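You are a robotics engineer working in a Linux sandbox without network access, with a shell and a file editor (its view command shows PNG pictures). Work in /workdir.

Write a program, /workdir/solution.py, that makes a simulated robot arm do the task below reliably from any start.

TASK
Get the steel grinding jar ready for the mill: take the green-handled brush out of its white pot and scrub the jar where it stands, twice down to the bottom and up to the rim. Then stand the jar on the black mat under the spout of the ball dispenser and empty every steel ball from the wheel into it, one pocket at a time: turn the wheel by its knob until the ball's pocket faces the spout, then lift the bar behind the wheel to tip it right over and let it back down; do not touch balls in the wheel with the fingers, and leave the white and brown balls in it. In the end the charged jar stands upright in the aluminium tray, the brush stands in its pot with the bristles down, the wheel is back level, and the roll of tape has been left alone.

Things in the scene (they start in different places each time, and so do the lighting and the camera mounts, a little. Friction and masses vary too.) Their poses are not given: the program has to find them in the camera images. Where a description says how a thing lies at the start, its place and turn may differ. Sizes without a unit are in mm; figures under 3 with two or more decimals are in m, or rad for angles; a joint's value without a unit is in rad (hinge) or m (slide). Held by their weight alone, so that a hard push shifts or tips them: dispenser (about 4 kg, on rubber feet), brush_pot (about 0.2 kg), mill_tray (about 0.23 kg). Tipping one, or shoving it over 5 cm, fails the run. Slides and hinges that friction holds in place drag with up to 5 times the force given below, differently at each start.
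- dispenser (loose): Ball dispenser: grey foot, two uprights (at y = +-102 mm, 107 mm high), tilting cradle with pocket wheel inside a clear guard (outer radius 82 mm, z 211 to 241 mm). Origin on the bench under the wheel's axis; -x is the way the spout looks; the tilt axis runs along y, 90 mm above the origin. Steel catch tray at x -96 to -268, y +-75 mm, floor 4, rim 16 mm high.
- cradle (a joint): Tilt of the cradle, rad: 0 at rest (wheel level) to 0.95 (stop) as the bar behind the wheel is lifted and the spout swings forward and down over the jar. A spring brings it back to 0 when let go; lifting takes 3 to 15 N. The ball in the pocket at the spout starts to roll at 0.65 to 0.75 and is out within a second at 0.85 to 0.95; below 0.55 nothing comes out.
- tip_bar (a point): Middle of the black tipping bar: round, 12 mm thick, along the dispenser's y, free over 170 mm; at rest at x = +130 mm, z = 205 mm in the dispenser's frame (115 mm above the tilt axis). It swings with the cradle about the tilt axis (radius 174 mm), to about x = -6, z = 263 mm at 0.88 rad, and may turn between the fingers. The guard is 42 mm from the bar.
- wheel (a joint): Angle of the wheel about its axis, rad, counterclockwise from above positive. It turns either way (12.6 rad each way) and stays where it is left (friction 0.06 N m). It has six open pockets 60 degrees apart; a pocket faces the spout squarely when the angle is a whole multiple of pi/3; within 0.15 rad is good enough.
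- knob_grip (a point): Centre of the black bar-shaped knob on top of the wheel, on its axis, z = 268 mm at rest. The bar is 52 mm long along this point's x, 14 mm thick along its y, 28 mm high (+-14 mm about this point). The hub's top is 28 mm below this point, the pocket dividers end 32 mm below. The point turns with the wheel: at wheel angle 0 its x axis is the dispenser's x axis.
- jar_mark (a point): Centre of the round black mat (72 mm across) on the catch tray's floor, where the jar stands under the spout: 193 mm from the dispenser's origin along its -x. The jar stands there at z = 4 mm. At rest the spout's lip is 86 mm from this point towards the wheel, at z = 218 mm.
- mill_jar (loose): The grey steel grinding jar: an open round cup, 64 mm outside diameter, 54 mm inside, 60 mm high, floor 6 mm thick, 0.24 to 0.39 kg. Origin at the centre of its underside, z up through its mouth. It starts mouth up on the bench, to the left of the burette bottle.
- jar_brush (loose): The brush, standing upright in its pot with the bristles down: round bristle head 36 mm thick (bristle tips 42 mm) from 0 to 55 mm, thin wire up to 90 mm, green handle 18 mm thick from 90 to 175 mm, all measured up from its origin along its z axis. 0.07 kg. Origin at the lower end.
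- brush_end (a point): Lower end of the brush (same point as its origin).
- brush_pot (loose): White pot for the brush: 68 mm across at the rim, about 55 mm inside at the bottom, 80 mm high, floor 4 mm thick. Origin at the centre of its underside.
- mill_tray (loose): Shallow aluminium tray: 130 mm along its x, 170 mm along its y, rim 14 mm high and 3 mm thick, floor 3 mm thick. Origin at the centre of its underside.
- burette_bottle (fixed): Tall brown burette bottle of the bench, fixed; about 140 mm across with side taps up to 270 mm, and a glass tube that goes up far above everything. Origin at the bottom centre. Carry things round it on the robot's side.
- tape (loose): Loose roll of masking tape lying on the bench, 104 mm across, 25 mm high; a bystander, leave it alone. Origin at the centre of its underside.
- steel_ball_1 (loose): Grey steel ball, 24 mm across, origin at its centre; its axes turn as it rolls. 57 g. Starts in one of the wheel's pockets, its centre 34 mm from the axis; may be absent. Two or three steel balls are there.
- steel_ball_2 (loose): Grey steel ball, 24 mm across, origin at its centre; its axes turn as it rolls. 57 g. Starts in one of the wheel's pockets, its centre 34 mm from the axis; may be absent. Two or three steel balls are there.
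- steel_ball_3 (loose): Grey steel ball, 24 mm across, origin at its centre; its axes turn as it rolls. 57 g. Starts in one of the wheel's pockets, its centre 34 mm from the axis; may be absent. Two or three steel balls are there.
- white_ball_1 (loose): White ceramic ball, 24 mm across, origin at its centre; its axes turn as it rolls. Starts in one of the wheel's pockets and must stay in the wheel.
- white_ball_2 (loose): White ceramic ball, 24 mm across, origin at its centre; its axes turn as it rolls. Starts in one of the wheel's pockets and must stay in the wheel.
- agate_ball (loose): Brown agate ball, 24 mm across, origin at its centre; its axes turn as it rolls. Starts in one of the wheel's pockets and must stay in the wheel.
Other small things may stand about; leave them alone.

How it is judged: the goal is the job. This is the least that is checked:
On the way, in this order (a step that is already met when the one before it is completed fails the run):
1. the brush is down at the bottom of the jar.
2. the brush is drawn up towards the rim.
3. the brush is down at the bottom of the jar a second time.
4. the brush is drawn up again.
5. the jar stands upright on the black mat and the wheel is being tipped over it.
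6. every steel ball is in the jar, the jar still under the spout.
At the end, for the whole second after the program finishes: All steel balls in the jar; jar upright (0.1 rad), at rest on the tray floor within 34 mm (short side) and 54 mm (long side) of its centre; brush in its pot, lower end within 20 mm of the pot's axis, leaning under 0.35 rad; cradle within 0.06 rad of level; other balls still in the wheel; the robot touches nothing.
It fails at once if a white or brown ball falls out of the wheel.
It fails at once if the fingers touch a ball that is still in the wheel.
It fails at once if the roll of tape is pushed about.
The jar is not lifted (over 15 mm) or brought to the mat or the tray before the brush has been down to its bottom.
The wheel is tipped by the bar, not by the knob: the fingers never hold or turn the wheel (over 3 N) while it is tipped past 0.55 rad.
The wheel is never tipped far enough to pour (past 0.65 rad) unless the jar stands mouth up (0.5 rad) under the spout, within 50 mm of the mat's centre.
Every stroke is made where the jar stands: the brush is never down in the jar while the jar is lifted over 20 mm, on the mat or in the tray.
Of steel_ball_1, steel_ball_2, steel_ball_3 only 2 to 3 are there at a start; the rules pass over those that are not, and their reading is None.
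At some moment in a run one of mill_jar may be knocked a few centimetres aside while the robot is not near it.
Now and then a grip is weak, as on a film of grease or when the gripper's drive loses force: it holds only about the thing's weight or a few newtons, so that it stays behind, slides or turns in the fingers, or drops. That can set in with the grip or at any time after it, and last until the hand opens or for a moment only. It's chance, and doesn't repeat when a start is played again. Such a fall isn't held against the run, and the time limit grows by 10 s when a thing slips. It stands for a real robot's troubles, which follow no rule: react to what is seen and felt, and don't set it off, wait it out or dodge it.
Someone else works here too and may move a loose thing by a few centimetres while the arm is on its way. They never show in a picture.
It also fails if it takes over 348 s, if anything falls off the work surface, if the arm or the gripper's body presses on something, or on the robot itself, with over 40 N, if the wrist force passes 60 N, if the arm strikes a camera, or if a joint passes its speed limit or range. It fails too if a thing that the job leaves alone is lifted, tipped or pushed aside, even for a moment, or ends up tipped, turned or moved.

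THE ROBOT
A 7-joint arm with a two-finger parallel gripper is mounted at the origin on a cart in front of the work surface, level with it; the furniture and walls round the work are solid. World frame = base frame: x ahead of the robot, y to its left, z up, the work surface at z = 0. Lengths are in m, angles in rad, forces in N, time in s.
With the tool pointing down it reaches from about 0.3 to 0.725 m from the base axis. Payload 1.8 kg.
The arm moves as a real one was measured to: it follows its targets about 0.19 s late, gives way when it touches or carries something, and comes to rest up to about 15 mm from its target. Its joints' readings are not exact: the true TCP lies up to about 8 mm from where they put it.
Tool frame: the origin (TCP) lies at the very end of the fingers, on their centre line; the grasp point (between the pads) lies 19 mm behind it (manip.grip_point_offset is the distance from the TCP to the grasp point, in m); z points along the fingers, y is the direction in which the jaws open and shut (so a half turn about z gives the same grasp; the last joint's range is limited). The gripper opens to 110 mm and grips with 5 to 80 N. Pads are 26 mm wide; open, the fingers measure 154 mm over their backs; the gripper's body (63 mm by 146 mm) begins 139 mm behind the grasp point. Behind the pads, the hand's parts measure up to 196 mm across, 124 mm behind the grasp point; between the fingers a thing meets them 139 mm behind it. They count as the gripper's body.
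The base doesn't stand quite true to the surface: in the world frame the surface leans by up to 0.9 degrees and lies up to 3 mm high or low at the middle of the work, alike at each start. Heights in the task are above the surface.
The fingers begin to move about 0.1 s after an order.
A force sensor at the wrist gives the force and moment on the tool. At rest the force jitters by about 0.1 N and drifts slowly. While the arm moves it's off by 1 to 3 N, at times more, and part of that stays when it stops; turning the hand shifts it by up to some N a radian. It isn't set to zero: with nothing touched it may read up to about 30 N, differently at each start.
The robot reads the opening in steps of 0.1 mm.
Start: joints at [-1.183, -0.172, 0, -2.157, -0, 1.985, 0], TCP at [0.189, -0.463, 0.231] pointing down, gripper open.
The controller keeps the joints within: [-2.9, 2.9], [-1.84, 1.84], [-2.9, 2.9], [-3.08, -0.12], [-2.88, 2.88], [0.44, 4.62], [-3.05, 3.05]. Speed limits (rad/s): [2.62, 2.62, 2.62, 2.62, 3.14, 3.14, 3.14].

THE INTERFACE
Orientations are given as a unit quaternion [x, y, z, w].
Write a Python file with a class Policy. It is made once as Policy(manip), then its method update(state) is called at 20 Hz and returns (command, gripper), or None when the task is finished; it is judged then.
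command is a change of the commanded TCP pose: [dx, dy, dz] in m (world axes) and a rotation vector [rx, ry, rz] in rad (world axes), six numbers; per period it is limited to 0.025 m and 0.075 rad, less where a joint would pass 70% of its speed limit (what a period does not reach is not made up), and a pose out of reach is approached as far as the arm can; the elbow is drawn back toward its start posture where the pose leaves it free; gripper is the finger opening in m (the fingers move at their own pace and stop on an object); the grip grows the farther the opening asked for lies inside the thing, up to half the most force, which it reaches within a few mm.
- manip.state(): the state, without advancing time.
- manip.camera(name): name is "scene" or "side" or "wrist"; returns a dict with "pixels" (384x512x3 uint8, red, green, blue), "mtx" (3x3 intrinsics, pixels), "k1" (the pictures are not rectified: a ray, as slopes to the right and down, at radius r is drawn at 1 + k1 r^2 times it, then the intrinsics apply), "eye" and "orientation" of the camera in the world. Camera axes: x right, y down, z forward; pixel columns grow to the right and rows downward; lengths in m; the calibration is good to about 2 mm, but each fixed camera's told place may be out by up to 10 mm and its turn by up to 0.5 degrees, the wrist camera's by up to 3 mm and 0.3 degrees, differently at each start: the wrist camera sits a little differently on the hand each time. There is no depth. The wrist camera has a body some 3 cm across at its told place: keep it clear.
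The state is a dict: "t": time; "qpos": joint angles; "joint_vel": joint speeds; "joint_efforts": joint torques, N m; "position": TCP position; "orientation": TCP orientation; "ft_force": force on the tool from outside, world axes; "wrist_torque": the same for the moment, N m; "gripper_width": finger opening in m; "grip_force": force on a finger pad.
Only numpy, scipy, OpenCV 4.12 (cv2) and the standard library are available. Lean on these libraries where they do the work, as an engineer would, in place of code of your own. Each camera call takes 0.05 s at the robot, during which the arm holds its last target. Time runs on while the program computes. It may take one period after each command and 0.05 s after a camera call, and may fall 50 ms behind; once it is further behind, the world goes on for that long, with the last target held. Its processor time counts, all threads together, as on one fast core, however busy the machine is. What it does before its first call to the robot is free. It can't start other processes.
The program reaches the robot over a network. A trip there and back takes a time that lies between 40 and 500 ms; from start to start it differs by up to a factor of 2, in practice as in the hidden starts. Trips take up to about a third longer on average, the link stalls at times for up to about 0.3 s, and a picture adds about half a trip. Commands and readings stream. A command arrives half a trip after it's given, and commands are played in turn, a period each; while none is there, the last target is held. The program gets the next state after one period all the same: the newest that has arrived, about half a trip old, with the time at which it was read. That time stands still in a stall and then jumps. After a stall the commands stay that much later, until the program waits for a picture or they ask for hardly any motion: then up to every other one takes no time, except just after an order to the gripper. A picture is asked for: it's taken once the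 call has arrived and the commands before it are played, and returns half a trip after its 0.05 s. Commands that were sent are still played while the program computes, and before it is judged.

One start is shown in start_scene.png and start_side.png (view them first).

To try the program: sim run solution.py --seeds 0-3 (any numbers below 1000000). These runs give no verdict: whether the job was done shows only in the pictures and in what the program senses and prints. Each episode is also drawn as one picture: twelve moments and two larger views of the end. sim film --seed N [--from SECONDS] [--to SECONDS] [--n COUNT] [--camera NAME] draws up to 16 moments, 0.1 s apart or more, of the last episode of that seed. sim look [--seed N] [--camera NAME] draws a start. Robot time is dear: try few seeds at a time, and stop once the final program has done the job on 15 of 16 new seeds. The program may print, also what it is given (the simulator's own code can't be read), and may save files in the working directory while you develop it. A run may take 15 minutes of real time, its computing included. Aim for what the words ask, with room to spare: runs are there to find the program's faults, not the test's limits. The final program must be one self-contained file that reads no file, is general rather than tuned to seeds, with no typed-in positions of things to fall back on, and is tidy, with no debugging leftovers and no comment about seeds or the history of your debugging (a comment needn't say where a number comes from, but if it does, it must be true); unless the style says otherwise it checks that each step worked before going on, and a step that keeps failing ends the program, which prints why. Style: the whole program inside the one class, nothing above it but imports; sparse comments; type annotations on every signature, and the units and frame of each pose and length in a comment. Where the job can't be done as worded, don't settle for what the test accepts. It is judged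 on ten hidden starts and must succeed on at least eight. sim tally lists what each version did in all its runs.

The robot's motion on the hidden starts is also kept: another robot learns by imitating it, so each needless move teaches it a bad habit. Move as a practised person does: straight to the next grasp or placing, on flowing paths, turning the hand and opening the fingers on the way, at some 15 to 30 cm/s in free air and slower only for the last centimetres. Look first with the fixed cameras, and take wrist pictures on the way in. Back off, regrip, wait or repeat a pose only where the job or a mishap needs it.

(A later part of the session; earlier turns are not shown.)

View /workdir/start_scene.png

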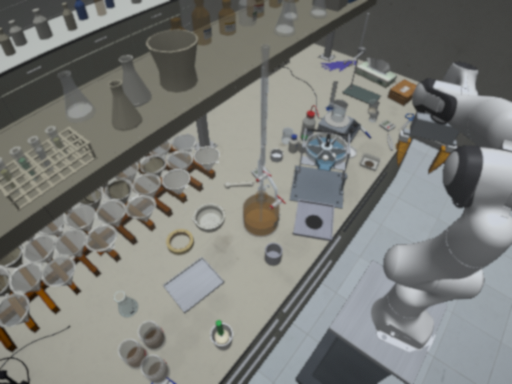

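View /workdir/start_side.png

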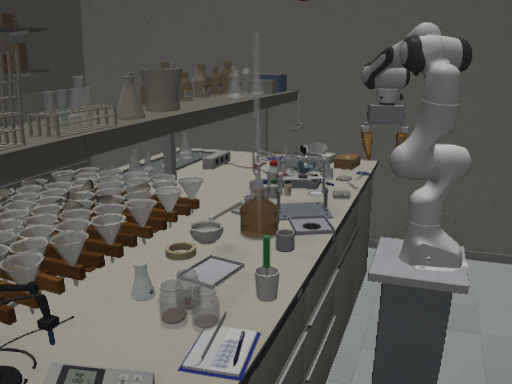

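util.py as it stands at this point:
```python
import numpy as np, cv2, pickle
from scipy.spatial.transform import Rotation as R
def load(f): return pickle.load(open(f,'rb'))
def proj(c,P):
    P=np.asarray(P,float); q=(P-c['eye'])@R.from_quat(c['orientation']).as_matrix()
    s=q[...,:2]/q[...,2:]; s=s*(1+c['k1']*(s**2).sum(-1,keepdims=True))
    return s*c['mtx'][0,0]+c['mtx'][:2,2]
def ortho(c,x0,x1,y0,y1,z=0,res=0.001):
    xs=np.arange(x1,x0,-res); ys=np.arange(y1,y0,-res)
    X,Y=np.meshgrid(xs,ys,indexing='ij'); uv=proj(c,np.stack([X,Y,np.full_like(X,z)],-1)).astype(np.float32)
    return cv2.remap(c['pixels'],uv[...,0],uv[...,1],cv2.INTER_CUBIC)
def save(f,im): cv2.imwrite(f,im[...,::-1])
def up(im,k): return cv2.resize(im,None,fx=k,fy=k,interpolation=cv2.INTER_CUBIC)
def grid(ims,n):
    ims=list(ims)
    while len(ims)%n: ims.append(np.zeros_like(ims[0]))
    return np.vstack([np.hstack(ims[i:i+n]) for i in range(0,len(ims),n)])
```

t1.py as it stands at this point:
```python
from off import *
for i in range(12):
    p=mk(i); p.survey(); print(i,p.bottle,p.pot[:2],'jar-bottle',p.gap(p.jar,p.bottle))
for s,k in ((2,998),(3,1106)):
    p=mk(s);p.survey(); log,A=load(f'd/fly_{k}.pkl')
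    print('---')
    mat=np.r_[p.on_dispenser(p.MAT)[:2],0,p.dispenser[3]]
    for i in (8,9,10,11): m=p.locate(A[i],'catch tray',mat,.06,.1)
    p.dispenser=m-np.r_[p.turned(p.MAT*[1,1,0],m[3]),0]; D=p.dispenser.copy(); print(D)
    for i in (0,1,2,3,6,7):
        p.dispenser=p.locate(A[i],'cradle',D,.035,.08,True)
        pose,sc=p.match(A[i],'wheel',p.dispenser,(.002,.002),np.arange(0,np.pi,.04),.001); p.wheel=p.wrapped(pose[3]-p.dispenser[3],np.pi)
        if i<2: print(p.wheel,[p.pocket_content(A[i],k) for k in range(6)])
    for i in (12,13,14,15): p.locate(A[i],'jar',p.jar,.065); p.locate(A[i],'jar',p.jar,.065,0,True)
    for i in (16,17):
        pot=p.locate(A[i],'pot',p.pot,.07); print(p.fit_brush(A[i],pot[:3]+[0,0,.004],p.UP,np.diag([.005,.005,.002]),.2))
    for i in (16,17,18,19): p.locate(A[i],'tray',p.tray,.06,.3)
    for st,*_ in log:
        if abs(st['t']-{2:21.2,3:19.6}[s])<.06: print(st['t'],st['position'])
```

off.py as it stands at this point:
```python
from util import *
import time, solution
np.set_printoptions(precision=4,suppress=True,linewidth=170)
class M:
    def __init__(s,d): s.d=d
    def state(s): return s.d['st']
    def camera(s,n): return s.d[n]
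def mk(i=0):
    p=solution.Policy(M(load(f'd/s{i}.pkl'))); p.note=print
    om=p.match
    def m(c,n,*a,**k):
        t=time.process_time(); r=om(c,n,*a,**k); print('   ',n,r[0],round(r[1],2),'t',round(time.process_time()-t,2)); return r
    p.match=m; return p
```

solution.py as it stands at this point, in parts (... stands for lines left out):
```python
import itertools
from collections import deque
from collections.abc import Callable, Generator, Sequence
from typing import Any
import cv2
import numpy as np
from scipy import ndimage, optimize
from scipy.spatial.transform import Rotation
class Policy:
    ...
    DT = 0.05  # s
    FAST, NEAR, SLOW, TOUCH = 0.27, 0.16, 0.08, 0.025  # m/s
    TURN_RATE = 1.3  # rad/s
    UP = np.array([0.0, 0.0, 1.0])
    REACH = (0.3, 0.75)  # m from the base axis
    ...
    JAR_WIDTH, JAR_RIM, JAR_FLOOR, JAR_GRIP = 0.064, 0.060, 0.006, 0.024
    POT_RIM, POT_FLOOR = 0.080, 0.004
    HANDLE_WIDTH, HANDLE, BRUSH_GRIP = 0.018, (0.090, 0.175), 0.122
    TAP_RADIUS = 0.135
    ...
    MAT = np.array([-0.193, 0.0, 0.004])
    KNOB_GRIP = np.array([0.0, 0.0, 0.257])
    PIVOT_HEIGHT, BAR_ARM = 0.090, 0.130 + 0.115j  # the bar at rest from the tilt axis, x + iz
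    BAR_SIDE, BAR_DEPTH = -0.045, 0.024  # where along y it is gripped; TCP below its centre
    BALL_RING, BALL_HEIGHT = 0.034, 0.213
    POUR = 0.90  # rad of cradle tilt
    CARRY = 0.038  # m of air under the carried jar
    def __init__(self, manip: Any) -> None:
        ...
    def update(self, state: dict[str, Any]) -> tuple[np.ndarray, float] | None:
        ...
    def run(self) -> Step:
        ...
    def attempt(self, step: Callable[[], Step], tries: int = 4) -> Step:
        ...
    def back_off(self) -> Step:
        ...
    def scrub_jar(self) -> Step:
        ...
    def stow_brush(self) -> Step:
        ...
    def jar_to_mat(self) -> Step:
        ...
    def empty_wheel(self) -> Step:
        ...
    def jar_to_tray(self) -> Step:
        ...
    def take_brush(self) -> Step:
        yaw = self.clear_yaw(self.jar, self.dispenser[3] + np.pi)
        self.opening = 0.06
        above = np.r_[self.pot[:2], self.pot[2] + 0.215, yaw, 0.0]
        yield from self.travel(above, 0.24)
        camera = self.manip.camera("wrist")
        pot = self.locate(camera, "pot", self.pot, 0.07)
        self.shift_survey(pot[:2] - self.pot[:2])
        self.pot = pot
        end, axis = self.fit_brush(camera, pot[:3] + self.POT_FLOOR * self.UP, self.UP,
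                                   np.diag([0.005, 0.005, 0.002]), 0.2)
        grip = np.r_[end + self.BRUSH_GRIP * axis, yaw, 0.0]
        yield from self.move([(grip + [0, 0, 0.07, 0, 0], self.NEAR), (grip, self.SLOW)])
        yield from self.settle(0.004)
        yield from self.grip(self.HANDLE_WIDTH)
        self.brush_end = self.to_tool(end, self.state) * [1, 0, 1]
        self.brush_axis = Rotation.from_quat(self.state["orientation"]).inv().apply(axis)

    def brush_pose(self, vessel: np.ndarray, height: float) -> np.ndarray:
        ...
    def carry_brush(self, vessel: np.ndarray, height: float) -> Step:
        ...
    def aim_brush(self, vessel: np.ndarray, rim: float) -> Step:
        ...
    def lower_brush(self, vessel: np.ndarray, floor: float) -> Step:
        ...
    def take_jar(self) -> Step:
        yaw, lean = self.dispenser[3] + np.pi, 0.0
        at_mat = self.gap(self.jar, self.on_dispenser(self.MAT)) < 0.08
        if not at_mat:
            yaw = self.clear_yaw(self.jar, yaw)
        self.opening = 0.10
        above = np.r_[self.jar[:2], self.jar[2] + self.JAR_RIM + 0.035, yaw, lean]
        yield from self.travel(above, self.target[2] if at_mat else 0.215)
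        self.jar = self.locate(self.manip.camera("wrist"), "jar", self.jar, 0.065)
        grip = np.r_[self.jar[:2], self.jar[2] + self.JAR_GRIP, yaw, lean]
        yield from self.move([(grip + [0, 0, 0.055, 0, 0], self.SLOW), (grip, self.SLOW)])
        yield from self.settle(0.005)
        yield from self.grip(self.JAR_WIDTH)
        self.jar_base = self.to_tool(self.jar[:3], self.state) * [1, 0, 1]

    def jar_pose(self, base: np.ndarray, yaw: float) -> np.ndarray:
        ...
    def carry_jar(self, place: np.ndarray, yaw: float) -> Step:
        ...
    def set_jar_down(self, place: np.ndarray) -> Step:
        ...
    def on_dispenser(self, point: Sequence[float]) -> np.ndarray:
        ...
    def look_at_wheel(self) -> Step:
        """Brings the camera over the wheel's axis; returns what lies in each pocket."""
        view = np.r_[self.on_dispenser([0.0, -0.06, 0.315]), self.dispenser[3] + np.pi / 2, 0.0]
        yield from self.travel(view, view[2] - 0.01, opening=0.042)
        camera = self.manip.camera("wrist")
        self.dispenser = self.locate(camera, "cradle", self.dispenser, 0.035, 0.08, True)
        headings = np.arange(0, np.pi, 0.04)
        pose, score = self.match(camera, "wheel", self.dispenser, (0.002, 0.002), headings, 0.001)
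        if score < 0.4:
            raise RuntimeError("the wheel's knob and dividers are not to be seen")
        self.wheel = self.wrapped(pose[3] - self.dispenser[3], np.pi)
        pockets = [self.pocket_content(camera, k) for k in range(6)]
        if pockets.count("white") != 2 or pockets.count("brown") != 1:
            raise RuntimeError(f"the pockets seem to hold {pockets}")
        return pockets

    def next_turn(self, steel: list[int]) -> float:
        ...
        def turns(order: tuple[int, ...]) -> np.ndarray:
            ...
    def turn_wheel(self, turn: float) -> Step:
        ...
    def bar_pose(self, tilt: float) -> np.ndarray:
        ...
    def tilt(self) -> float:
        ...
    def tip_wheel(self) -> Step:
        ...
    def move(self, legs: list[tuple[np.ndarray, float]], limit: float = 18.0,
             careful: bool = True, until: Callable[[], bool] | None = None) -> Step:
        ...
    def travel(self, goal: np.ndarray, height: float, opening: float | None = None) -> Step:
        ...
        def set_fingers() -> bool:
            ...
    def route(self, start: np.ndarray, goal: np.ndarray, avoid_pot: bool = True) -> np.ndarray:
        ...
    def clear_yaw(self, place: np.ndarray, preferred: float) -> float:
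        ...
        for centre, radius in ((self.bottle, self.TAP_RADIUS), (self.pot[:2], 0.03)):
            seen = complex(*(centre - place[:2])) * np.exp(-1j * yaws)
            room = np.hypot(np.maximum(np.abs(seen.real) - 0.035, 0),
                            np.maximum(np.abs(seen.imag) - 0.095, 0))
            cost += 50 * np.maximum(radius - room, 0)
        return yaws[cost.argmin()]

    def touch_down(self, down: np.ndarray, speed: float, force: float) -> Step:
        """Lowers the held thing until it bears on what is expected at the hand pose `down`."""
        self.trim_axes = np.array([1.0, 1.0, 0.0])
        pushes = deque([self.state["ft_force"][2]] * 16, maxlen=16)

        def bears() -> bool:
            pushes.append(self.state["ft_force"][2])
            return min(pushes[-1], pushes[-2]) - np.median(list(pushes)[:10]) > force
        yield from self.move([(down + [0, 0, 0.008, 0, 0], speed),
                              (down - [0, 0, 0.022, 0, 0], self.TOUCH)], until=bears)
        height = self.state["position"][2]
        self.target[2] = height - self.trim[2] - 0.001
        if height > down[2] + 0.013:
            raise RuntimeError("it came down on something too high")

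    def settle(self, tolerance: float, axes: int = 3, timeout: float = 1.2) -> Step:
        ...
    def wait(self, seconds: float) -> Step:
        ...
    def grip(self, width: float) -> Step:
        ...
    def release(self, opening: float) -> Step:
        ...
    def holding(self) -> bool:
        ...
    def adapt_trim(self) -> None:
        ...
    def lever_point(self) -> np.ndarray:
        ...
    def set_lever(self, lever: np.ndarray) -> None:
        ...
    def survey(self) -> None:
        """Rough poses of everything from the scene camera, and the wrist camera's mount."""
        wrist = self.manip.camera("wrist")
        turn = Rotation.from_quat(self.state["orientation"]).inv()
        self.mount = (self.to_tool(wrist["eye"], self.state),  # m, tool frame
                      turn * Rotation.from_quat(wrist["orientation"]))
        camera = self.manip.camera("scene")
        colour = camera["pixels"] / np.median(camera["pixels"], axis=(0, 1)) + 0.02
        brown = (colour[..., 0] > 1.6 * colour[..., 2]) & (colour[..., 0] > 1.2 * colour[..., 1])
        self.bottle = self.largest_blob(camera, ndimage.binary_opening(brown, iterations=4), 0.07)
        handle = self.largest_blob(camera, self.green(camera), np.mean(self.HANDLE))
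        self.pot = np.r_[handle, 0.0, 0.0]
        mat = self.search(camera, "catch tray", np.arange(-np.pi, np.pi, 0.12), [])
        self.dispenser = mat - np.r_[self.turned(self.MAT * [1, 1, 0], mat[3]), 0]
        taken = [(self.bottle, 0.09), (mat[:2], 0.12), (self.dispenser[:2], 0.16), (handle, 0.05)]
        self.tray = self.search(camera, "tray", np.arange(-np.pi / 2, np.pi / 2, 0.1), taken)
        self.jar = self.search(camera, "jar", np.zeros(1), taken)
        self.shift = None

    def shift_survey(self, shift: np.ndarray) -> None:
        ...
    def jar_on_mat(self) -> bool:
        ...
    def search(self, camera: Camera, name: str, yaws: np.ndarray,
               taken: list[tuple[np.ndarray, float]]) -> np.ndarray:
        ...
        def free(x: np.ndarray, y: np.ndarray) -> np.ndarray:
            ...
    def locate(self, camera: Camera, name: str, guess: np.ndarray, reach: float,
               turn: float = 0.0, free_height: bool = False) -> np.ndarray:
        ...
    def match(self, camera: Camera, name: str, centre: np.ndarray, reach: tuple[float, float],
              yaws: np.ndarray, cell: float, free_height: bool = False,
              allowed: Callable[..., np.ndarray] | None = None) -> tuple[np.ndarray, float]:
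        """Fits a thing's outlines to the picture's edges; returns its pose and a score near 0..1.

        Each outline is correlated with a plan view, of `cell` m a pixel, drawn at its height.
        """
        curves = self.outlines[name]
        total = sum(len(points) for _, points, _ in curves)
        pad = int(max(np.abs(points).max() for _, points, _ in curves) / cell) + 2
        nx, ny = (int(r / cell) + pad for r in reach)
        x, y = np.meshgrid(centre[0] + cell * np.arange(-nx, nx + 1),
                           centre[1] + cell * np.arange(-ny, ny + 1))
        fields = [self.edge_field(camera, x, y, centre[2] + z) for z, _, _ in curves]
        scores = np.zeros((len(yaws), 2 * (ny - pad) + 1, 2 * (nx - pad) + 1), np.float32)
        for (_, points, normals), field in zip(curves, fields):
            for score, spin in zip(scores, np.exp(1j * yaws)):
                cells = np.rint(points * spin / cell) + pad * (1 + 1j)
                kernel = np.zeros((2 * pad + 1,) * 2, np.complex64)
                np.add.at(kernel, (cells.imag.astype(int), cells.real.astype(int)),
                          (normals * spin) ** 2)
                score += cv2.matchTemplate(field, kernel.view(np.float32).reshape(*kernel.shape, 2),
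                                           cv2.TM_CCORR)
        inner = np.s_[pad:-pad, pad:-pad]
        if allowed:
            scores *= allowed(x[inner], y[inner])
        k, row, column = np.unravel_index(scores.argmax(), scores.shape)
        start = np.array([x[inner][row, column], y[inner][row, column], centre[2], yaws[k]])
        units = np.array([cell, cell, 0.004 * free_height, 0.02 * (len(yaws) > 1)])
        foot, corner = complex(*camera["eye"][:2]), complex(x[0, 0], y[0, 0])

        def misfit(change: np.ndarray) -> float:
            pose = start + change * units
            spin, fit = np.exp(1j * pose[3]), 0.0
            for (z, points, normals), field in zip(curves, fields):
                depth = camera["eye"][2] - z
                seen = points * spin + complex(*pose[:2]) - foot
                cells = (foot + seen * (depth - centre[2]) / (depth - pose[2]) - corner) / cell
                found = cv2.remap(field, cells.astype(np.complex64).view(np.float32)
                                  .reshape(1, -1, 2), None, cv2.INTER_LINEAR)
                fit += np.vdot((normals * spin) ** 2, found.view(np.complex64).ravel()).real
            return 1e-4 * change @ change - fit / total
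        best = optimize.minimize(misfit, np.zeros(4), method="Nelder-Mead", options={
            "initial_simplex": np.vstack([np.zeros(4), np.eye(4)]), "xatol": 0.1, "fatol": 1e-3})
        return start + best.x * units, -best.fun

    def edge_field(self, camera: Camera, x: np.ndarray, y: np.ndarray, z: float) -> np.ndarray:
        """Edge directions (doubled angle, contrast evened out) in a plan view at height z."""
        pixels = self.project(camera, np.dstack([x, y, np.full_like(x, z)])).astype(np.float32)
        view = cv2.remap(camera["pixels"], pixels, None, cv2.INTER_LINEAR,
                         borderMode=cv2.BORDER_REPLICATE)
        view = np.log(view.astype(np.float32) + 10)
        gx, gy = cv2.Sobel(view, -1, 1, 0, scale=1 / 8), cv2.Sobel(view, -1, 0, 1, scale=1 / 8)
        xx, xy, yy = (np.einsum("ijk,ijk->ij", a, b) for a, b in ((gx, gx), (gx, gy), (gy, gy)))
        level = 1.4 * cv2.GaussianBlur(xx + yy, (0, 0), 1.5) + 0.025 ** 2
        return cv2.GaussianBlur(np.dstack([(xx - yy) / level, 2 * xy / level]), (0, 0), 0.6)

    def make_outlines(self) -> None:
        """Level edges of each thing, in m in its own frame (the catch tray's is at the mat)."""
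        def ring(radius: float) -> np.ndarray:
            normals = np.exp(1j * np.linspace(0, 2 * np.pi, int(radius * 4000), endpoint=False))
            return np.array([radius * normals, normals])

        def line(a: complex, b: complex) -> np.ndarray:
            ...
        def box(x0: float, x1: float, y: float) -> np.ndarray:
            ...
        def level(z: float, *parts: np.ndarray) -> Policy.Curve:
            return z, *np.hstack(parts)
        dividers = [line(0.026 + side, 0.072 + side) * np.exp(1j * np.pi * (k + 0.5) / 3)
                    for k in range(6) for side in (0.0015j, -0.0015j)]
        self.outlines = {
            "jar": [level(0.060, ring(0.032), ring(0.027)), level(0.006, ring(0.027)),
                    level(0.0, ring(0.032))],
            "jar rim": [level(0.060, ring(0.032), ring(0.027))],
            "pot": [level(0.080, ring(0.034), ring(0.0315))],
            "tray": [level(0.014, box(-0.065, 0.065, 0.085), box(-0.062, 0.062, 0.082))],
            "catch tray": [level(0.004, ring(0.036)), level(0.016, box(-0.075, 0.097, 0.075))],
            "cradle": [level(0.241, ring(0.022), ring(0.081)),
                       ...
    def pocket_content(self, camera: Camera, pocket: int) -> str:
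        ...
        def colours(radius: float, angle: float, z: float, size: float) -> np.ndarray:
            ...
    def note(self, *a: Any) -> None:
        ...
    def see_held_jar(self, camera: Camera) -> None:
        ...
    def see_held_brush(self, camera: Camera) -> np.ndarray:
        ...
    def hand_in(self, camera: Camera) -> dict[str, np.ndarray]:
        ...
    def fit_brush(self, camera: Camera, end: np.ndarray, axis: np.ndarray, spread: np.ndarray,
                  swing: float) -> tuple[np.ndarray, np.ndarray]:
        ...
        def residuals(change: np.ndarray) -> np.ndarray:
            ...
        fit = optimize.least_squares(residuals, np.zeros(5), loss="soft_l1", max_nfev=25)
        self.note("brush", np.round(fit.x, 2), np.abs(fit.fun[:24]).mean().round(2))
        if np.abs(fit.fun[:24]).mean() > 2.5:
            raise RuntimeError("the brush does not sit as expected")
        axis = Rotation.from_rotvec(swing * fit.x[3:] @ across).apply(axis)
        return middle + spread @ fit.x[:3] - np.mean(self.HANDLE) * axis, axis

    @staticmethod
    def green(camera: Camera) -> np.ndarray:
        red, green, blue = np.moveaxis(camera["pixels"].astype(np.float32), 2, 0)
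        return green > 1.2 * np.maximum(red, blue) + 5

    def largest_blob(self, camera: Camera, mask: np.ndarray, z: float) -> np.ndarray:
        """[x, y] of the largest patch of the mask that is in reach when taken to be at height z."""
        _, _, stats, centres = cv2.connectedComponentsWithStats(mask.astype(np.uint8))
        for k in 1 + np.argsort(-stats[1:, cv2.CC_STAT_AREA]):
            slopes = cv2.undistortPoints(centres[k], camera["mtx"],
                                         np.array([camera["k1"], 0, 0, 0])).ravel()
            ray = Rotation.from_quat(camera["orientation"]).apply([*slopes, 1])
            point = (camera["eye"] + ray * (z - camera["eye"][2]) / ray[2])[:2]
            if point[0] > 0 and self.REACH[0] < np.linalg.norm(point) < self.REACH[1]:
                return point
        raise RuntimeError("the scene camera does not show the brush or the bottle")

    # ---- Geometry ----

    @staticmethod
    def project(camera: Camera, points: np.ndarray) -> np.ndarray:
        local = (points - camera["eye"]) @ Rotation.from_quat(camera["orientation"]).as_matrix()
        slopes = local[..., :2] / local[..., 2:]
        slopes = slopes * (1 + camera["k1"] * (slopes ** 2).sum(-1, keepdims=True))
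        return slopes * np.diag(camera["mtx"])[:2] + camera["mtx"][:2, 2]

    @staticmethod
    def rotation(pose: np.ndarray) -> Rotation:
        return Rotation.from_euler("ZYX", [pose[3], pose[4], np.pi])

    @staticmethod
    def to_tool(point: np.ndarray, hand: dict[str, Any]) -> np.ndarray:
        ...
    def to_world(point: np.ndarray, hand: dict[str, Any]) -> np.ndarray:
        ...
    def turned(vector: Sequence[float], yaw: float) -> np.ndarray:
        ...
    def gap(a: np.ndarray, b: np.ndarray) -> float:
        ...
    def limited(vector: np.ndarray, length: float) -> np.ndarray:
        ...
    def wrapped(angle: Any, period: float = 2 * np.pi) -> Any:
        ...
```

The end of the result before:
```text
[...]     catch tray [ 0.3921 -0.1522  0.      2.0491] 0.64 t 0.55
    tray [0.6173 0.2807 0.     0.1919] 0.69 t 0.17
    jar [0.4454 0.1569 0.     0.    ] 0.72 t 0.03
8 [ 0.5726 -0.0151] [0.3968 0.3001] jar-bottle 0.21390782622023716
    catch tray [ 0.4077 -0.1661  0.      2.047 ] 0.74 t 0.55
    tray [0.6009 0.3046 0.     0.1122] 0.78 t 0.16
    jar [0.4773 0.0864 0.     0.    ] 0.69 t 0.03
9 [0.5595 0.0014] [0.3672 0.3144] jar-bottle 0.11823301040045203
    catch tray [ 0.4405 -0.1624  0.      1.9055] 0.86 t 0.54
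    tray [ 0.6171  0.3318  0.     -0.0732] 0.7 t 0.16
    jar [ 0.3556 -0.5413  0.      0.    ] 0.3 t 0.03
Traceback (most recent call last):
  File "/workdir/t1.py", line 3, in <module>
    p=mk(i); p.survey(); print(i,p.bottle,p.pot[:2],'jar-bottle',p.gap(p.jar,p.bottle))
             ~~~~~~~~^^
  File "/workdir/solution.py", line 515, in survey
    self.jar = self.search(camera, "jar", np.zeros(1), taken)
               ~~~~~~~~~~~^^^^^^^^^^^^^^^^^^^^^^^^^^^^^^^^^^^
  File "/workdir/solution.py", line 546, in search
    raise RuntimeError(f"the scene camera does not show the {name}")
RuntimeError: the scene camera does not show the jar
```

```bash
cd /workdir; python3 -c "
from util import *
A=load('d/fly_998.pkl')[1];B=load('d/fly_1106.pkl')[1]
ims=[]
for c,z in ((A[9],0),(B[9],.012)):
  im=ortho(c,.25,.7,-.4,.1,z,1/2000)
  for k in range(0,1000,100): cv2.line(im,(k,0),(k,1000),(255,0,0)); cv2.line(im,(0,k),(1000,k),(255,0,0))
  ims.append(im)
save('a.png',np.hstack(ims))
"
```

View /workdir/a.png

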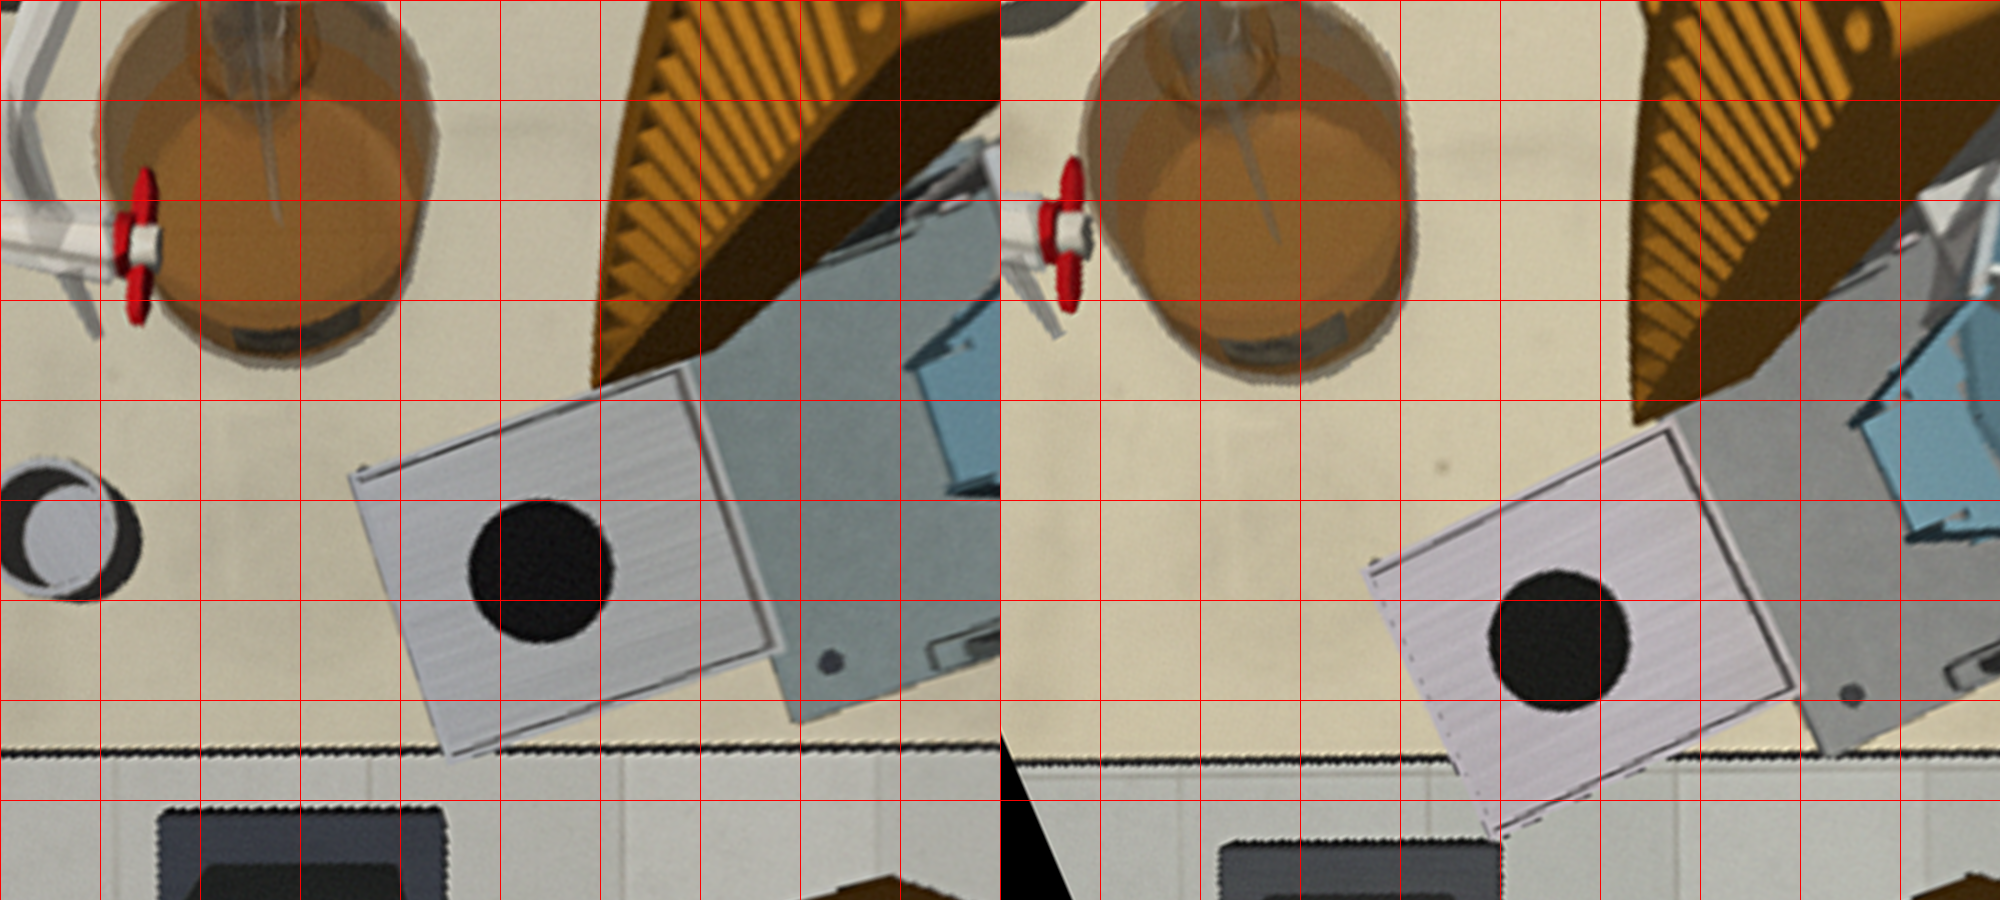

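```bash
cd /workdir; python3 - <<'E'
s=open('solution.py').read()
def rep(a,b):
    global s
    assert s.count(a)==1,(s.count(a),a); s=s.replace(a,b)
rep('''        mat = self.search(camera, "catch tray", np.arange(-np.pi, np.pi, 0.12), [])
''','''        mat = self.search(camera, "catch tray", np.arange(0, np.pi, 0.12), [])
        headings = mat[3] + np.add.outer([0, -np.pi], [-0.06, 0, 0.06]).ravel()
        mat, _ = self.match(camera, "tray and foot", mat, (0.03, 0.03), headings, 0.004)
''')
rep('iterations=4), 0.07)','iterations=4), 0.04)')
rep('''            "cradle": [''','''            "tray and foot": [level(0.004, ring(0.036)),
                              level(0.014, box(-0.075, 0.097, 0.075), box(0.097, 0.29, 0.112))],
            "cradle": [''')
rep('''        yaw = self.clear_yaw(self.jar, self.dispenser[3] + np.pi)
        self.opening = 0.06
        above = np.r_[self.pot[:2], self.pot[2] + 0.215, yaw, 0.0]
''','''        yaw, lean = self.clear_yaw(self.jar, self.dispenser[3] + np.pi), self.clear_lean()
        self.opening = 0.06
        above = np.r_[self.pot[:2], self.pot[2] + 0.215, yaw, lean]
''')
rep("grip = np.r_[end + self.BRUSH_GRIP * axis, yaw, 0.0]","grip = np.r_[end + self.BRUSH_GRIP * axis, yaw, lean]")
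rep("            yaw = self.clear_yaw(self.jar, yaw)\n","            yaw, lean = self.clear_yaw(self.jar, yaw), self.clear_lean()\n")
rep('''    def touch_down(''','''    def clear_lean(self) -> float:
        """Lean that keeps the hand's body off the taps when the jar stands close to the bottle."""
        return np.clip((self.TAP_RADIUS + 0.05 - self.gap(self.jar, self.bottle)) / 0.2, 0, 0.3)

    def touch_down(''')
open('solution.py','w').write(s)
E
python3 t1.py | grep -v "^    \(catch tray\|tray \[\).*t 0.[123].$"
```

```text
    tray and foot [ 0.4237 -0.2069  0.     -1.5187] 0.61 t 0.03
    jar [0.4084 0.2218 0.     0.    ] 0.64 t 0.03
0 [ 0.567  -0.0175] [0.3542 0.2958] jar-bottle 0.28702051103238346
    tray and foot [ 0.3835 -0.1204  0.     -1.0528] 0.59 t 0.03
    jar [0.4002 0.2177 0.     0.    ] 0.74 t 0.03
1 [ 0.5809 -0.0178] [0.4355 0.4448] jar-bottle 0.2968299218415251
    tray and foot [ 0.3974 -0.1255  0.     -1.2481] 0.62 t 0.03
    jar [0.4177 0.0923 0.     0.    ] 0.7 t 0.03
2 [ 0.5716 -0.007 ] [0.4067 0.3378] jar-bottle 0.18314589856656327
    tray and foot [ 0.3821 -0.1692  0.     -1.1311] 0.66 t 0.04
    jar [0.5042 0.1783 0.     0.    ] 0.71 t 0.03
3 [ 0.582  -0.0231] [0.3734 0.3772] jar-bottle 0.21590109722296788
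    tray and foot [ 0.451  -0.2099  0.     -1.47  ] 0.68 t 0.04
    jar [0.4281 0.1624 0.     0.    ] 0.74 t 0.03
4 [ 0.5733 -0.0269] [0.4011 0.4193] jar-bottle 0.23857942287495087
    tray and foot [ 0.4265 -0.1277  0.     -1.1959] 0.72 t 0.03
    jar [0.3928 0.1802 0.     0.    ] 0.7 t 0.02
5 [ 0.5829 -0.0296] [0.4016 0.3781] jar-bottle 0.2830521451889842
    tray and foot [ 0.4164 -0.1434  0.     -1.1779] 0.66 t 0.03
    jar [0.4077 0.1591 0.     0.    ] 0.73 t 0.03
6 [ 0.5889 -0.0152] [0.4221 0.38  ] jar-bottle 0.2514315708753128
    tray and foot [ 0.4092 -0.1235  0.     -1.2173] 0.7 t 0.03
    jar [0.3937 0.183  0.     0.    ] 0.74 t 0.03
7 [ 0.566  -0.0168] [0.3948 0.3605] jar-bottle 0.26379006391223675
    tray and foot [ 0.3836 -0.1352  0.     -1.0903] 0.61 t 0.03
    jar [0.4454 0.1569 0.     0.    ] 0.72 t 0.03
8 [ 0.587 -0.034] [0.3968 0.3001] jar-bottle 0.23768422592790958
    tray and foot [ 0.4048 -0.1605  0.     -1.0936] 0.66 t 0.04
    jar [0.4773 0.0864 0.     0.    ] 0.69 t 0.03
9 [ 0.5735 -0.0179] [0.3672 0.3144] jar-bottle 0.14187855031938804
    tray and foot [ 0.4342 -0.1444  0.     -1.234 ] 0.73 t 0.04
    jar [0.4276 0.095  0.     0.    ] 0.75 t 0.03
10 [ 0.5798 -0.0201] [0.4328 0.3742] jar-bottle 0.19084127869701048
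    tray and foot [ 0.3988 -0.1535  0.     -1.2594] 0.62 t 0.03
    jar [0.4284 0.0911 0.     0.    ] 0.65 t 0.03
11 [ 0.5749 -0.0278] [0.3904 0.3918] jar-bottle 0.18867747267886292
    tray and foot [ 0.3974 -0.1255  0.     -1.2481] 0.62 t 0.03
    jar [0.4177 0.0923 0.     0.    ] 0.7 t 0.03
---
    catch tray [ 0.4131 -0.169   0.     -1.1954] 0.56 t 0.07
    catch tray [ 0.4142 -0.1702  0.     -1.2346] 0.59 t 0.07
    catch tray [ 0.415  -0.1648  0.     -1.1856] 0.58 t 0.07
    catch tray [ 0.4178 -0.1605  0.     -1.2367] 0.59 t 0.07
[ 0.481  -0.3428  0.     -1.2367]
    cradle [ 0.4684 -0.3513  0.0005 -1.2383] 0.71 t 0.08
    wheel [ 0.4664 -0.3476  0.0005  1.9168] 0.93 t 0.3
0 75 [223.   225.75 220.  ] [1.04 1.   0.95]
1 81 [223.   225.75 220.  ] [0.7  0.67 0.66]
2 81 [223.   225.75 220.  ] [0.48 0.16 0.07]
3 80 [223.   225.75 220.  ] [0.64 0.62 0.61]
4 81 [223.   225.75 220.  ] [0.66 0.63 0.62]
5 81 [223.   225.75 220.  ] [1.03 0.98 0.94]
0.013433950675963757 ['white', 'steel', 'brown', 'steel', 'steel', 'white']
    cradle [ 0.4681 -0.3521 -0.0001 -1.2397] 0.7 t 0.07
    wheel [ 0.4687 -0.3503 -0.0001  1.9139] 0.67 t 0.29
0 78 [221. 224. 218.] [1.04 1.   0.94]
1 81 [221. 224. 218.] [0.69 0.66 0.66]
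2 81 [221. 224. 218.] [0.48 0.16 0.07]
3 81 [221. 224. 218.] [0.64 0.61 0.6 ]
4 81 [221. 224. 218.] [0.66 0.63 0.62]
5 81 [221. 224. 218.] [1.02 0.96 0.91]
0.011998051286163935 ['white', 'steel', 'brown', 'steel', 'steel', 'white']
    cradle [ 0.4685 -0.352   0.0003 -1.2375] 0.72 t 0.07
    wheel [ 0.4697 -0.3501  0.0003  1.914 ] 0.51 t 0.29
    cradle [ 0.4686 -0.3517  0.0015 -1.2379] 0.68 t 0.07
    wheel [ 0.4695 -0.3501  0.0015  1.9124] 0.41 t 0.28
    cradle [ 0.4648 -0.3506 -0.0023 -1.2401] 0.62 t 0.07
    wheel [ 0.4669 -0.3491 -0.0023  1.9124] 0.59 t 0.29
    cradle [ 0.4654 -0.3518 -0.0005 -1.2377] 0.67 t 0.08
    wheel [ 0.4681 -0.3505 -0.0005  1.9137] 0.71 t 0.29
    jar [0.4348 0.0669 0.     0.    ] 0.69 t 0.02
    jar [ 0.435   0.0661 -0.0045  0.    ] 0.71 t 0.02
    jar [0.4351 0.0667 0.     0.    ] 0.67 t 0.02
    jar [ 0.435   0.0659 -0.0046  0.    ] 0.69 t 0.02
    jar [0.4508 0.0601 0.     0.    ] 0.63 t 0.02
    jar [ 0.4514  0.0585 -0.0055  0.    ] 0.67 t 0.02
    jar [0.451  0.0605 0.     0.    ] 0.59 t 0.02
    jar [ 0.4512  0.0598 -0.0029  0.    ] 0.6 t 0.02
    pot [0.4234 0.3224 0.     0.    ] 0.49 t 0.01
brush [-0.22  0.49 -0.15 -0.1   0.09] 0.36
(array([0.4248, 0.3224, 0.0037]), array([-0.019 ,  0.0187,  0.9996]))
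    pot [0.4252 0.3243 0.     0.    ] 0.47 t 0.01
brush [-0.49  0.11 -0.12 -0.12  0.09] 0.27
(array([0.4259, 0.3225, 0.0038]), array([-0.0237,  0.0174,  0.9996]))
    tray [0.5936 0.3353 0.     0.1456] 0.8 t 0.07
    tray [0.5946 0.3319 0.     0.1462] 0.77 t 0.08
    tray [0.5959 0.3281 0.     0.1459] 0.51 t 0.08
    tray [0.5985 0.328  0.     0.1433] 0.49 t 0.08
21.1583 [0.417  0.0746 0.2049]
21.2167 [0.4172 0.0747 0.1932]
21.2583 [0.4168 0.0746 0.1833]
    tray and foot [ 0.3821 -0.1692  0.     -1.1311] 0.66 t 0.03
    jar [0.5042 0.1783 0.     0.    ] 0.71 t 0.02
---
    catch tray [ 0.3786 -0.1826  0.     -1.1197] 0.52 t 0.07
    catch tray [ 0.3797 -0.1804  0.     -1.0773] 0.55 t 0.07
    catch tray [ 0.382  -0.1763  0.     -1.0707] 0.6 t 0.07
    catch tray [ 0.3822 -0.1758  0.     -1.067 ] 0.59 t 0.07
[ 0.4754 -0.3448  0.     -1.067 ]
    cradle [ 0.4595 -0.3528 -0.0001 -1.1163] 0.74 t 0.08
    wheel [ 0.4605 -0.3515 -0.0001  1.9646] 0.73 t 0.29
0 50 [248. 249. 247.] [0.64 0.6  0.6 ]
1 81 [248. 249. 247.] [0.37 0.49 0.55]
2 81 [248. 249. 247.] [0.93 0.91 0.85]
3 81 [248. 249. 247.] [0.92 0.89 0.83]
4 81 [248. 249. 247.] [0.47 0.16 0.07]
5 81 [248. 249. 247.] [0.66 0.62 0.62]
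-0.06069369558144988 ['steel', 'empty', 'white', 'white', 'brown', 'steel']
    cradle [ 0.4601 -0.3526  0.0002 -1.1168] 0.74 t 0.07
    wheel [ 0.4579 -0.3495  0.0002  1.9643] 0.9 t 0.29
0 56 [249. 249. 247.] [0.66 0.63 0.62]
1 81 [249. 249. 247.] [0.37 0.49 0.55]
2 81 [249. 249. 247.] [0.93 0.91 0.85]
3 81 [249. 249. 247.] [0.92 0.89 0.83]
4 81 [249. 249. 247.] [0.46 0.16 0.07]
5 81 [249. 249. 247.] [0.64 0.61 0.6 ]
-0.06047909575145827 ['steel', 'empty', 'white', 'white', 'brown', 'steel']
    cradle [ 0.4605 -0.3529  0.0004 -1.116 ] 0.67 t 0.07
    wheel [ 0.458  -0.3497  0.0004  1.9641] 0.67 t 0.28
    cradle [ 0.4605 -0.3529  0.0009 -1.1172] 0.65 t 0.08
    wheel [ 0.4582 -0.3498  0.0009  1.9643] 0.54 t 0.28
    cradle [ 0.4565 -0.3518 -0.0014 -1.1201] 0.6 t 0.08
    wheel [ 0.4554 -0.3488 -0.0014  1.9622] 0.67 t 0.27
    cradle [ 0.4578 -0.3523 -0.0008 -1.1176] 0.68 t 0.08
    wheel [ 0.4564 -0.3494 -0.0008  1.9623] 0.77 t 0.31
    jar [0.4991 0.1918 0.     0.    ] 0.71 t 0.02
    jar [0.499  0.1921 0.0057 0.    ] 0.74 t 0.02
    jar [0.4999 0.1911 0.     0.    ] 0.65 t 0.02
    jar [0.5    0.1913 0.0006 0.    ] 0.65 t 0.02
    jar [0.4992 0.1928 0.     0.    ] 0.66 t 0.02
    jar [ 0.4991  0.1919 -0.0039  0.    ] 0.67 t 0.02
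    jar [0.4988 0.1934 0.     0.    ] 0.67 t 0.02
    jar [ 0.4987  0.193  -0.0017  0.    ] 0.68 t 0.02
    pot [0.3854 0.374  0.     0.    ] 0.51 t 0.01
brush [-0.76  0.35  0.01 -0.05  0.05] 0.27
(array([0.383 , 0.3744, 0.004 ]), array([-0.0106,  0.0101,  0.9999]))
    pot [0.3854 0.3748 0.     0.    ] 0.52 t 0.01
brush [-0.77  0.26  0.03 -0.09  0.07] 0.25
(array([0.3839, 0.3744, 0.0041]), array([-0.018 ,  0.0133,  0.9998]))
    tray [0.618  0.3495 0.     0.08  ] 0.78 t 0.08
    tray [0.6181 0.35   0.     0.0791] 0.82 t 0.08
    tray [0.6174 0.343  0.     0.0833] 0.55 t 0.07
    tray [0.6171 0.3468 0.     0.0791] 0.52 t 0.07
19.5667 [0.3759 0.0492 0.2395]
19.625 [0.3864 0.0591 0.2392]
```

```bash
cd /workdir; python3 - <<'E'
s=open('solution.py').read()
def rep(a,b):
    global s
    assert s.count(a)==1,(s.count(a),a); s=s.replace(a,b)
a=s.index('        scores = np.zeros((len(yaws)'); b=s.index('    def edge_field')
s=s[:a]+'''        foot, corner = complex(*camera["eye"][:2]), complex(x[0, 0], y[0, 0])

        def score(pose: np.ndarray) -> float:
            spin, fit = np.exp(1j * pose[3]), 0.0
            for (z, points, normals), field in zip(curves, fields):
                depth = camera["eye"][2] - z
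                seen = points * spin + complex(*pose[:2]) - foot
                cells = (foot + seen * (depth - centre[2]) / (depth - pose[2]) - corner) / cell
                found = cv2.remap(field, self.pairs(cells[None]), None, cv2.INTER_LINEAR)
                fit += np.vdot((normals * spin) ** 2, found.view(np.complex64).ravel()).real
            return fit / total

        def best_place(yaw: float) -> np.ndarray:
            spin, fits = np.exp(1j * yaw), 0.0
            for (_, points, normals), field in zip(curves, fields):
                cells = np.rint(points * spin / cell) + pad * (1 + 1j)
                kernel = np.zeros((2 * pad + 1,) * 2, complex)
                np.add.at(kernel, (cells.imag.astype(int), cells.real.astype(int)),
                          (normals * spin) ** 2)
                fits = fits + cv2.matchTemplate(field, self.pairs(kernel), cv2.TM_CCORR)
            best = np.unravel_index((fits * free).argmax(), fits.shape)
            return np.array([x[inner][best], y[inner][best], centre[2], yaw])
        inner = np.s_[pad:-pad, pad:-pad]
        free = allowed(x[inner], y[inner]) if allowed else 1.0
        start = max((best_place(yaw) if any(reach) else np.r_[centre[:3], yaw] for yaw in yaws),
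                    key=score)
        units = np.array([cell, cell, 0.004 * free_height, 0.02 * (len(yaws) > 1)])
        best = optimize.minimize(
            lambda change: 1e-4 * change @ change - score(start + change * units), np.zeros(4),
            method="Nelder-Mead",
            options={"initial_simplex": np.eye(5, 4, -1), "xatol": 0.1, "fatol": 1e-3})
        return start + best.x * units, -best.fun

'''+s[b:]
rep('''    @staticmethod
    def limited(''','''    @staticmethod
    def pairs(numbers: np.ndarray) -> np.ndarray:
        """A complex array as a two-channel image."""
        return np.dstack([numbers.real, numbers.imag]).astype(np.float32)

    @staticmethod
    def limited(''')
rep("(0.002, 0.002), headings","(0, 0), headings")
rep('''"catch tray": [level(0.004, ring(0.036)), level(0.016, box(-0.075, 0.097, 0.075))],''','''"catch tray": [level(0.004, ring(0.036), box(-0.072, 0.094, 0.072)),
                           level(0.016, box(-0.075, 0.097, 0.075), box(-0.072, 0.094, 0.072))],''')
open('solution.py','w').write(s)
E
python3 t1.py | tail -75 | grep -E "catch|wheel|cradle|tray"
cat > dev.py <<'E'
import sys, pickle, time, traceback, numpy as np
sys.path.insert(0,'/workdir')
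import solution
np.set_printoptions(precision=4,suppress=True,linewidth=200)
class Rec:
    def __init__(s,m,p): s.m=m; s.p=p; s.pics=[]
    def state(s): return s.m.state()
    def camera(s,n):
        c=s.m.camera(n); c['name']=n; c['t']=s.p.state['t']; c['fits']=[]; s.pics.append(c); return c
class Policy(solution.Policy):
    def __init__(s,m):
        s.log=[]; s.txt=[]; super().__init__(Rec(m,s))
    def note(s,*a): s.txt.append('%.1f '%s.state['t']+' '.join(map(str,a)))
    def match(s,c,n,g,*a,**k):
        r=super().match(c,n,g,*a,**k); c['fits'].append((n,r[0].copy())); s.note('#%d'%(len(s.manip.pics)-1),c['name'],n,r[0],'score %.2f'%r[1],'moved',((r[0][:3]-g[:3])*1e3).round(1)); return r
    def fit_brush(s,c,*a,**k):
        r=super().fit_brush(c,*a,**k); c['fits'].append(('brush',r)); s.note('#%d'%(len(s.manip.pics)-1),'brush',r[0],r[1]); return r
    def stack(s):
        g=s.job; o=[]
        while g is not None and hasattr(g,'gi_code'): o.append(g.gi_code.co_name); g=g.gi_yieldfrom
        return '/'.join(x for x in o if x not in('run','attempt'))
    def update(s,st):
        try: r=super().update(st)
        except Exception: traceback.print_exc(file=sys.stdout); r=None
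        s.log.append((st,s.target.copy(),s.trim.copy(),s.opening,s.stack()))
        if len(s.log)==1:
            s.key='%05d'%int(s.manip.pics[1]['eye'][0]*1e5); print('key',s.key); s.f=open('d/run_%s.pkl'%s.key,'wb'); s.nl=s.np_=s.nt=0
        if r is None or len(s.log)%20==0:
            pickle.dump((s.log[s.nl:],s.manip.pics[s.np_:],s.txt[s.nt:]),s.f); s.f.flush(); s.nl,s.np_,s.nt=len(s.log),len(s.manip.pics),len(s.txt)
        return r
E
cat > show.py <<'E'
from off import *
import sys
def rd(k):
    f=open(f'd/run_{k}.pkl','rb');L,P,T=[],[],[]
    while 1:
        try: a,b,c=pickle.load(f)
        except EOFError: return L,P,T
        L+=a;P+=b;T+=c
def draw(c,p,k=1):
    im=up(c['pixels'],k).copy()
    for n,r in c['fits']:
        if n=='brush':
            e,a=r; u=np.linalg.svd(a[None])[2][1:]; t=np.linspace(0,6.28,30); ring=np.c_[np.cos(t),np.sin(t)]@u
            pts=np.vstack([e+a*z+ring*q for z,q in((0,.02),(.055,.02),(.09,.009),(.175,.009))])
        else:
            pts=np.vstack([np.c_[(w:=q[::2]*np.exp(1j*r[3])+r[0]+1j*r[1]).real,w.imag,np.full(len(w),z+r[2])] for z,q,_ in p.outlines[n]])
        for u,v in (proj(c,pts)+.5)*k-.5:
            if 0<=v<im.shape[0]-1 and 0<=u<im.shape[1]-1: im[int(v+.5),int(u+.5)]=(255,0,255)
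    return im
if __name__=='__main__':
    L,P,T=rd(sys.argv[1]); mode=sys.argv[2]; p=mk()
    if mode=='txt': print('\n'.join(T))
    if mode=='steps':
        last=None
        for st,tg,tr,op,s in L:
            if s!=last: print('%.2f'%st['t'],s,tg.round(3),'err',((st['position']-tg[:3])*1e3).round(0),'trim',(tr*1e3).round(0),'F',(st['ft_force']-L[0][0]['ft_force']).round(0),'w %.1f'%(st['gripper_width']*1e3),'g %.0f'%st['grip_force'])
            last=s
    if mode=='log':
        a,b=map(float,sys.argv[3:5]); n=int(sys.argv[5]) if len(sys.argv)>5 else 2
        for st,tg,tr,op,s in [l for l in L if a<=l[0]['t']<=b][::n]:
            print('%.2f'%st['t'],s.split('/',1)[-1],tg.round(3),'err',((st['position']-tg[:3])*1e3).round(1),'trim',(tr*1e3).round(0),'F',(st['ft_force']-L[0][0]['ft_force']).round(1),'w %.1f'%(st['gripper_width']*1e3),'g %.1f'%st['grip_force'])
    if mode=='pics':
        idx=[int(i) for i in sys.argv[3:]] or range(2,len(P)); ims=[]
        for i in idx:
            big=len(idx)<=6
            im=draw(P[i],p,2) if big else draw(P[i],p,1)[:340,56:456].copy()
            cv2.putText(im,'#%d %.1f'%(i,P[i]['t']),(5,18),0,.6,(255,0,0),2); ims.append(im)
        save('a.png',grid(ims,2 if big else 5))
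E
sim run dev.py --seeds 0-1
```

```text
    tray [0.5936 0.3353 0.     0.1456] 0.8 t 0.09
    tray [0.5946 0.3319 0.     0.1462] 0.77 t 0.09
    tray [0.5959 0.3281 0.     0.1459] 0.51 t 0.09
    tray [0.5985 0.328  0.     0.1433] 0.49 t 0.09
    catch tray [ 0.3907 -0.1871  0.      2.0155] 0.6 t 0.31
    tray and foot [ 0.3821 -0.1692  0.     -1.131 ] 0.66 t 0.04
    tray [0.6113 0.3466 0.     0.0748] 0.8 t 0.18
    catch tray [ 0.3803 -0.1802  0.     -1.1179] 0.6 t 0.09
    catch tray [ 0.3806 -0.18    0.     -1.1219] 0.57 t 0.09
    catch tray [ 0.3825 -0.1765  0.     -1.1161] 0.62 t 0.09
    catch tray [ 0.3828 -0.1759  0.     -1.1147] 0.62 t 0.09
    cradle [ 0.4598 -0.3527 -0.0001 -1.1166] 0.74 t 0.08
    wheel [ 0.4605 -0.3515 -0.0001  1.9648] 0.73 t 0.34
    cradle [ 0.46   -0.3527  0.0001 -1.1177] 0.74 t 0.09
    wheel [ 0.4605 -0.3515  0.0001  1.9646] 0.71 t 0.33
    cradle [ 0.4603 -0.3532  0.0001 -1.1163] 0.67 t 0.09
    wheel [ 0.4606 -0.35    0.0001  1.9404] 0.55 t 0.34
    cradle [ 0.4605 -0.353   0.0009 -1.1166] 0.65 t 0.09
    wheel [ 0.4583 -0.3498  0.0009  1.9643] 0.54 t 0.33
    cradle [ 0.4567 -0.3516 -0.0011 -1.1215] 0.6 t 0.08
    wheel [ 0.4555 -0.3488 -0.0011  1.9622] 0.67 t 0.35
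    cradle [ 0.4577 -0.3524 -0.0011 -1.1181] 0.68 t 0.09
    wheel [ 0.4563 -0.3493 -0.0011  1.9625] 0.76 t 0.35
    tray [0.618  0.3495 0.     0.08  ] 0.78 t 0.09
    tray [0.6181 0.35   0.     0.0791] 0.82 t 0.09
    tray [0.6174 0.343  0.     0.0833] 0.55 t 0.09
    tray [0.6171 0.3468 0.     0.0791] 0.52 t 0.09
seed 0: ran (43.98 s, 0.48 s of it while the program computed)
  peaks (forces smoothed over 0.04 s; joint_speed as a share of its limit): {'wrist_N': 7.91, 'joint_speed': 0.29}
  printed:
    key 10577
    31.5 s, jar_to_mat: it came down on something too high
    35.1 s, jar_to_mat: it came down on something too high
    38.4 s, jar_to_mat: it came down on something too high
    41.7 s, jar_to_mat: it came down on something too high
    Giving up: 4 tries failed, the last in jar_to_mat: it came down on something too high
seed 1: ran (38.93 s, 0.51 s of it while the program computed)
  peaks (forces smoothed over 0.04 s; joint_speed as a share of its limit): {'wrist_N': 4.96, 'joint_speed': 0.31}
  printed:
    key 12368
    30.2 s, jar_to_mat: the catch tray is not where it was expected
    32.4 s, jar_to_mat: the catch tray is not where it was expected
    34.4 s, jar_to_mat: the catch tray is not where it was expected
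    36.5 s, jar_to_mat: the catch tray is not where it was expected
    Giving up: 4 tries failed, the last in jar_to_mat: the catch tray is not where it was expected
seed 0 drawn, picture: /workdir/pics/film_17_0.png
seed 1 drawn, picture: /workdir/pics/film_17_1.png
2 run
```

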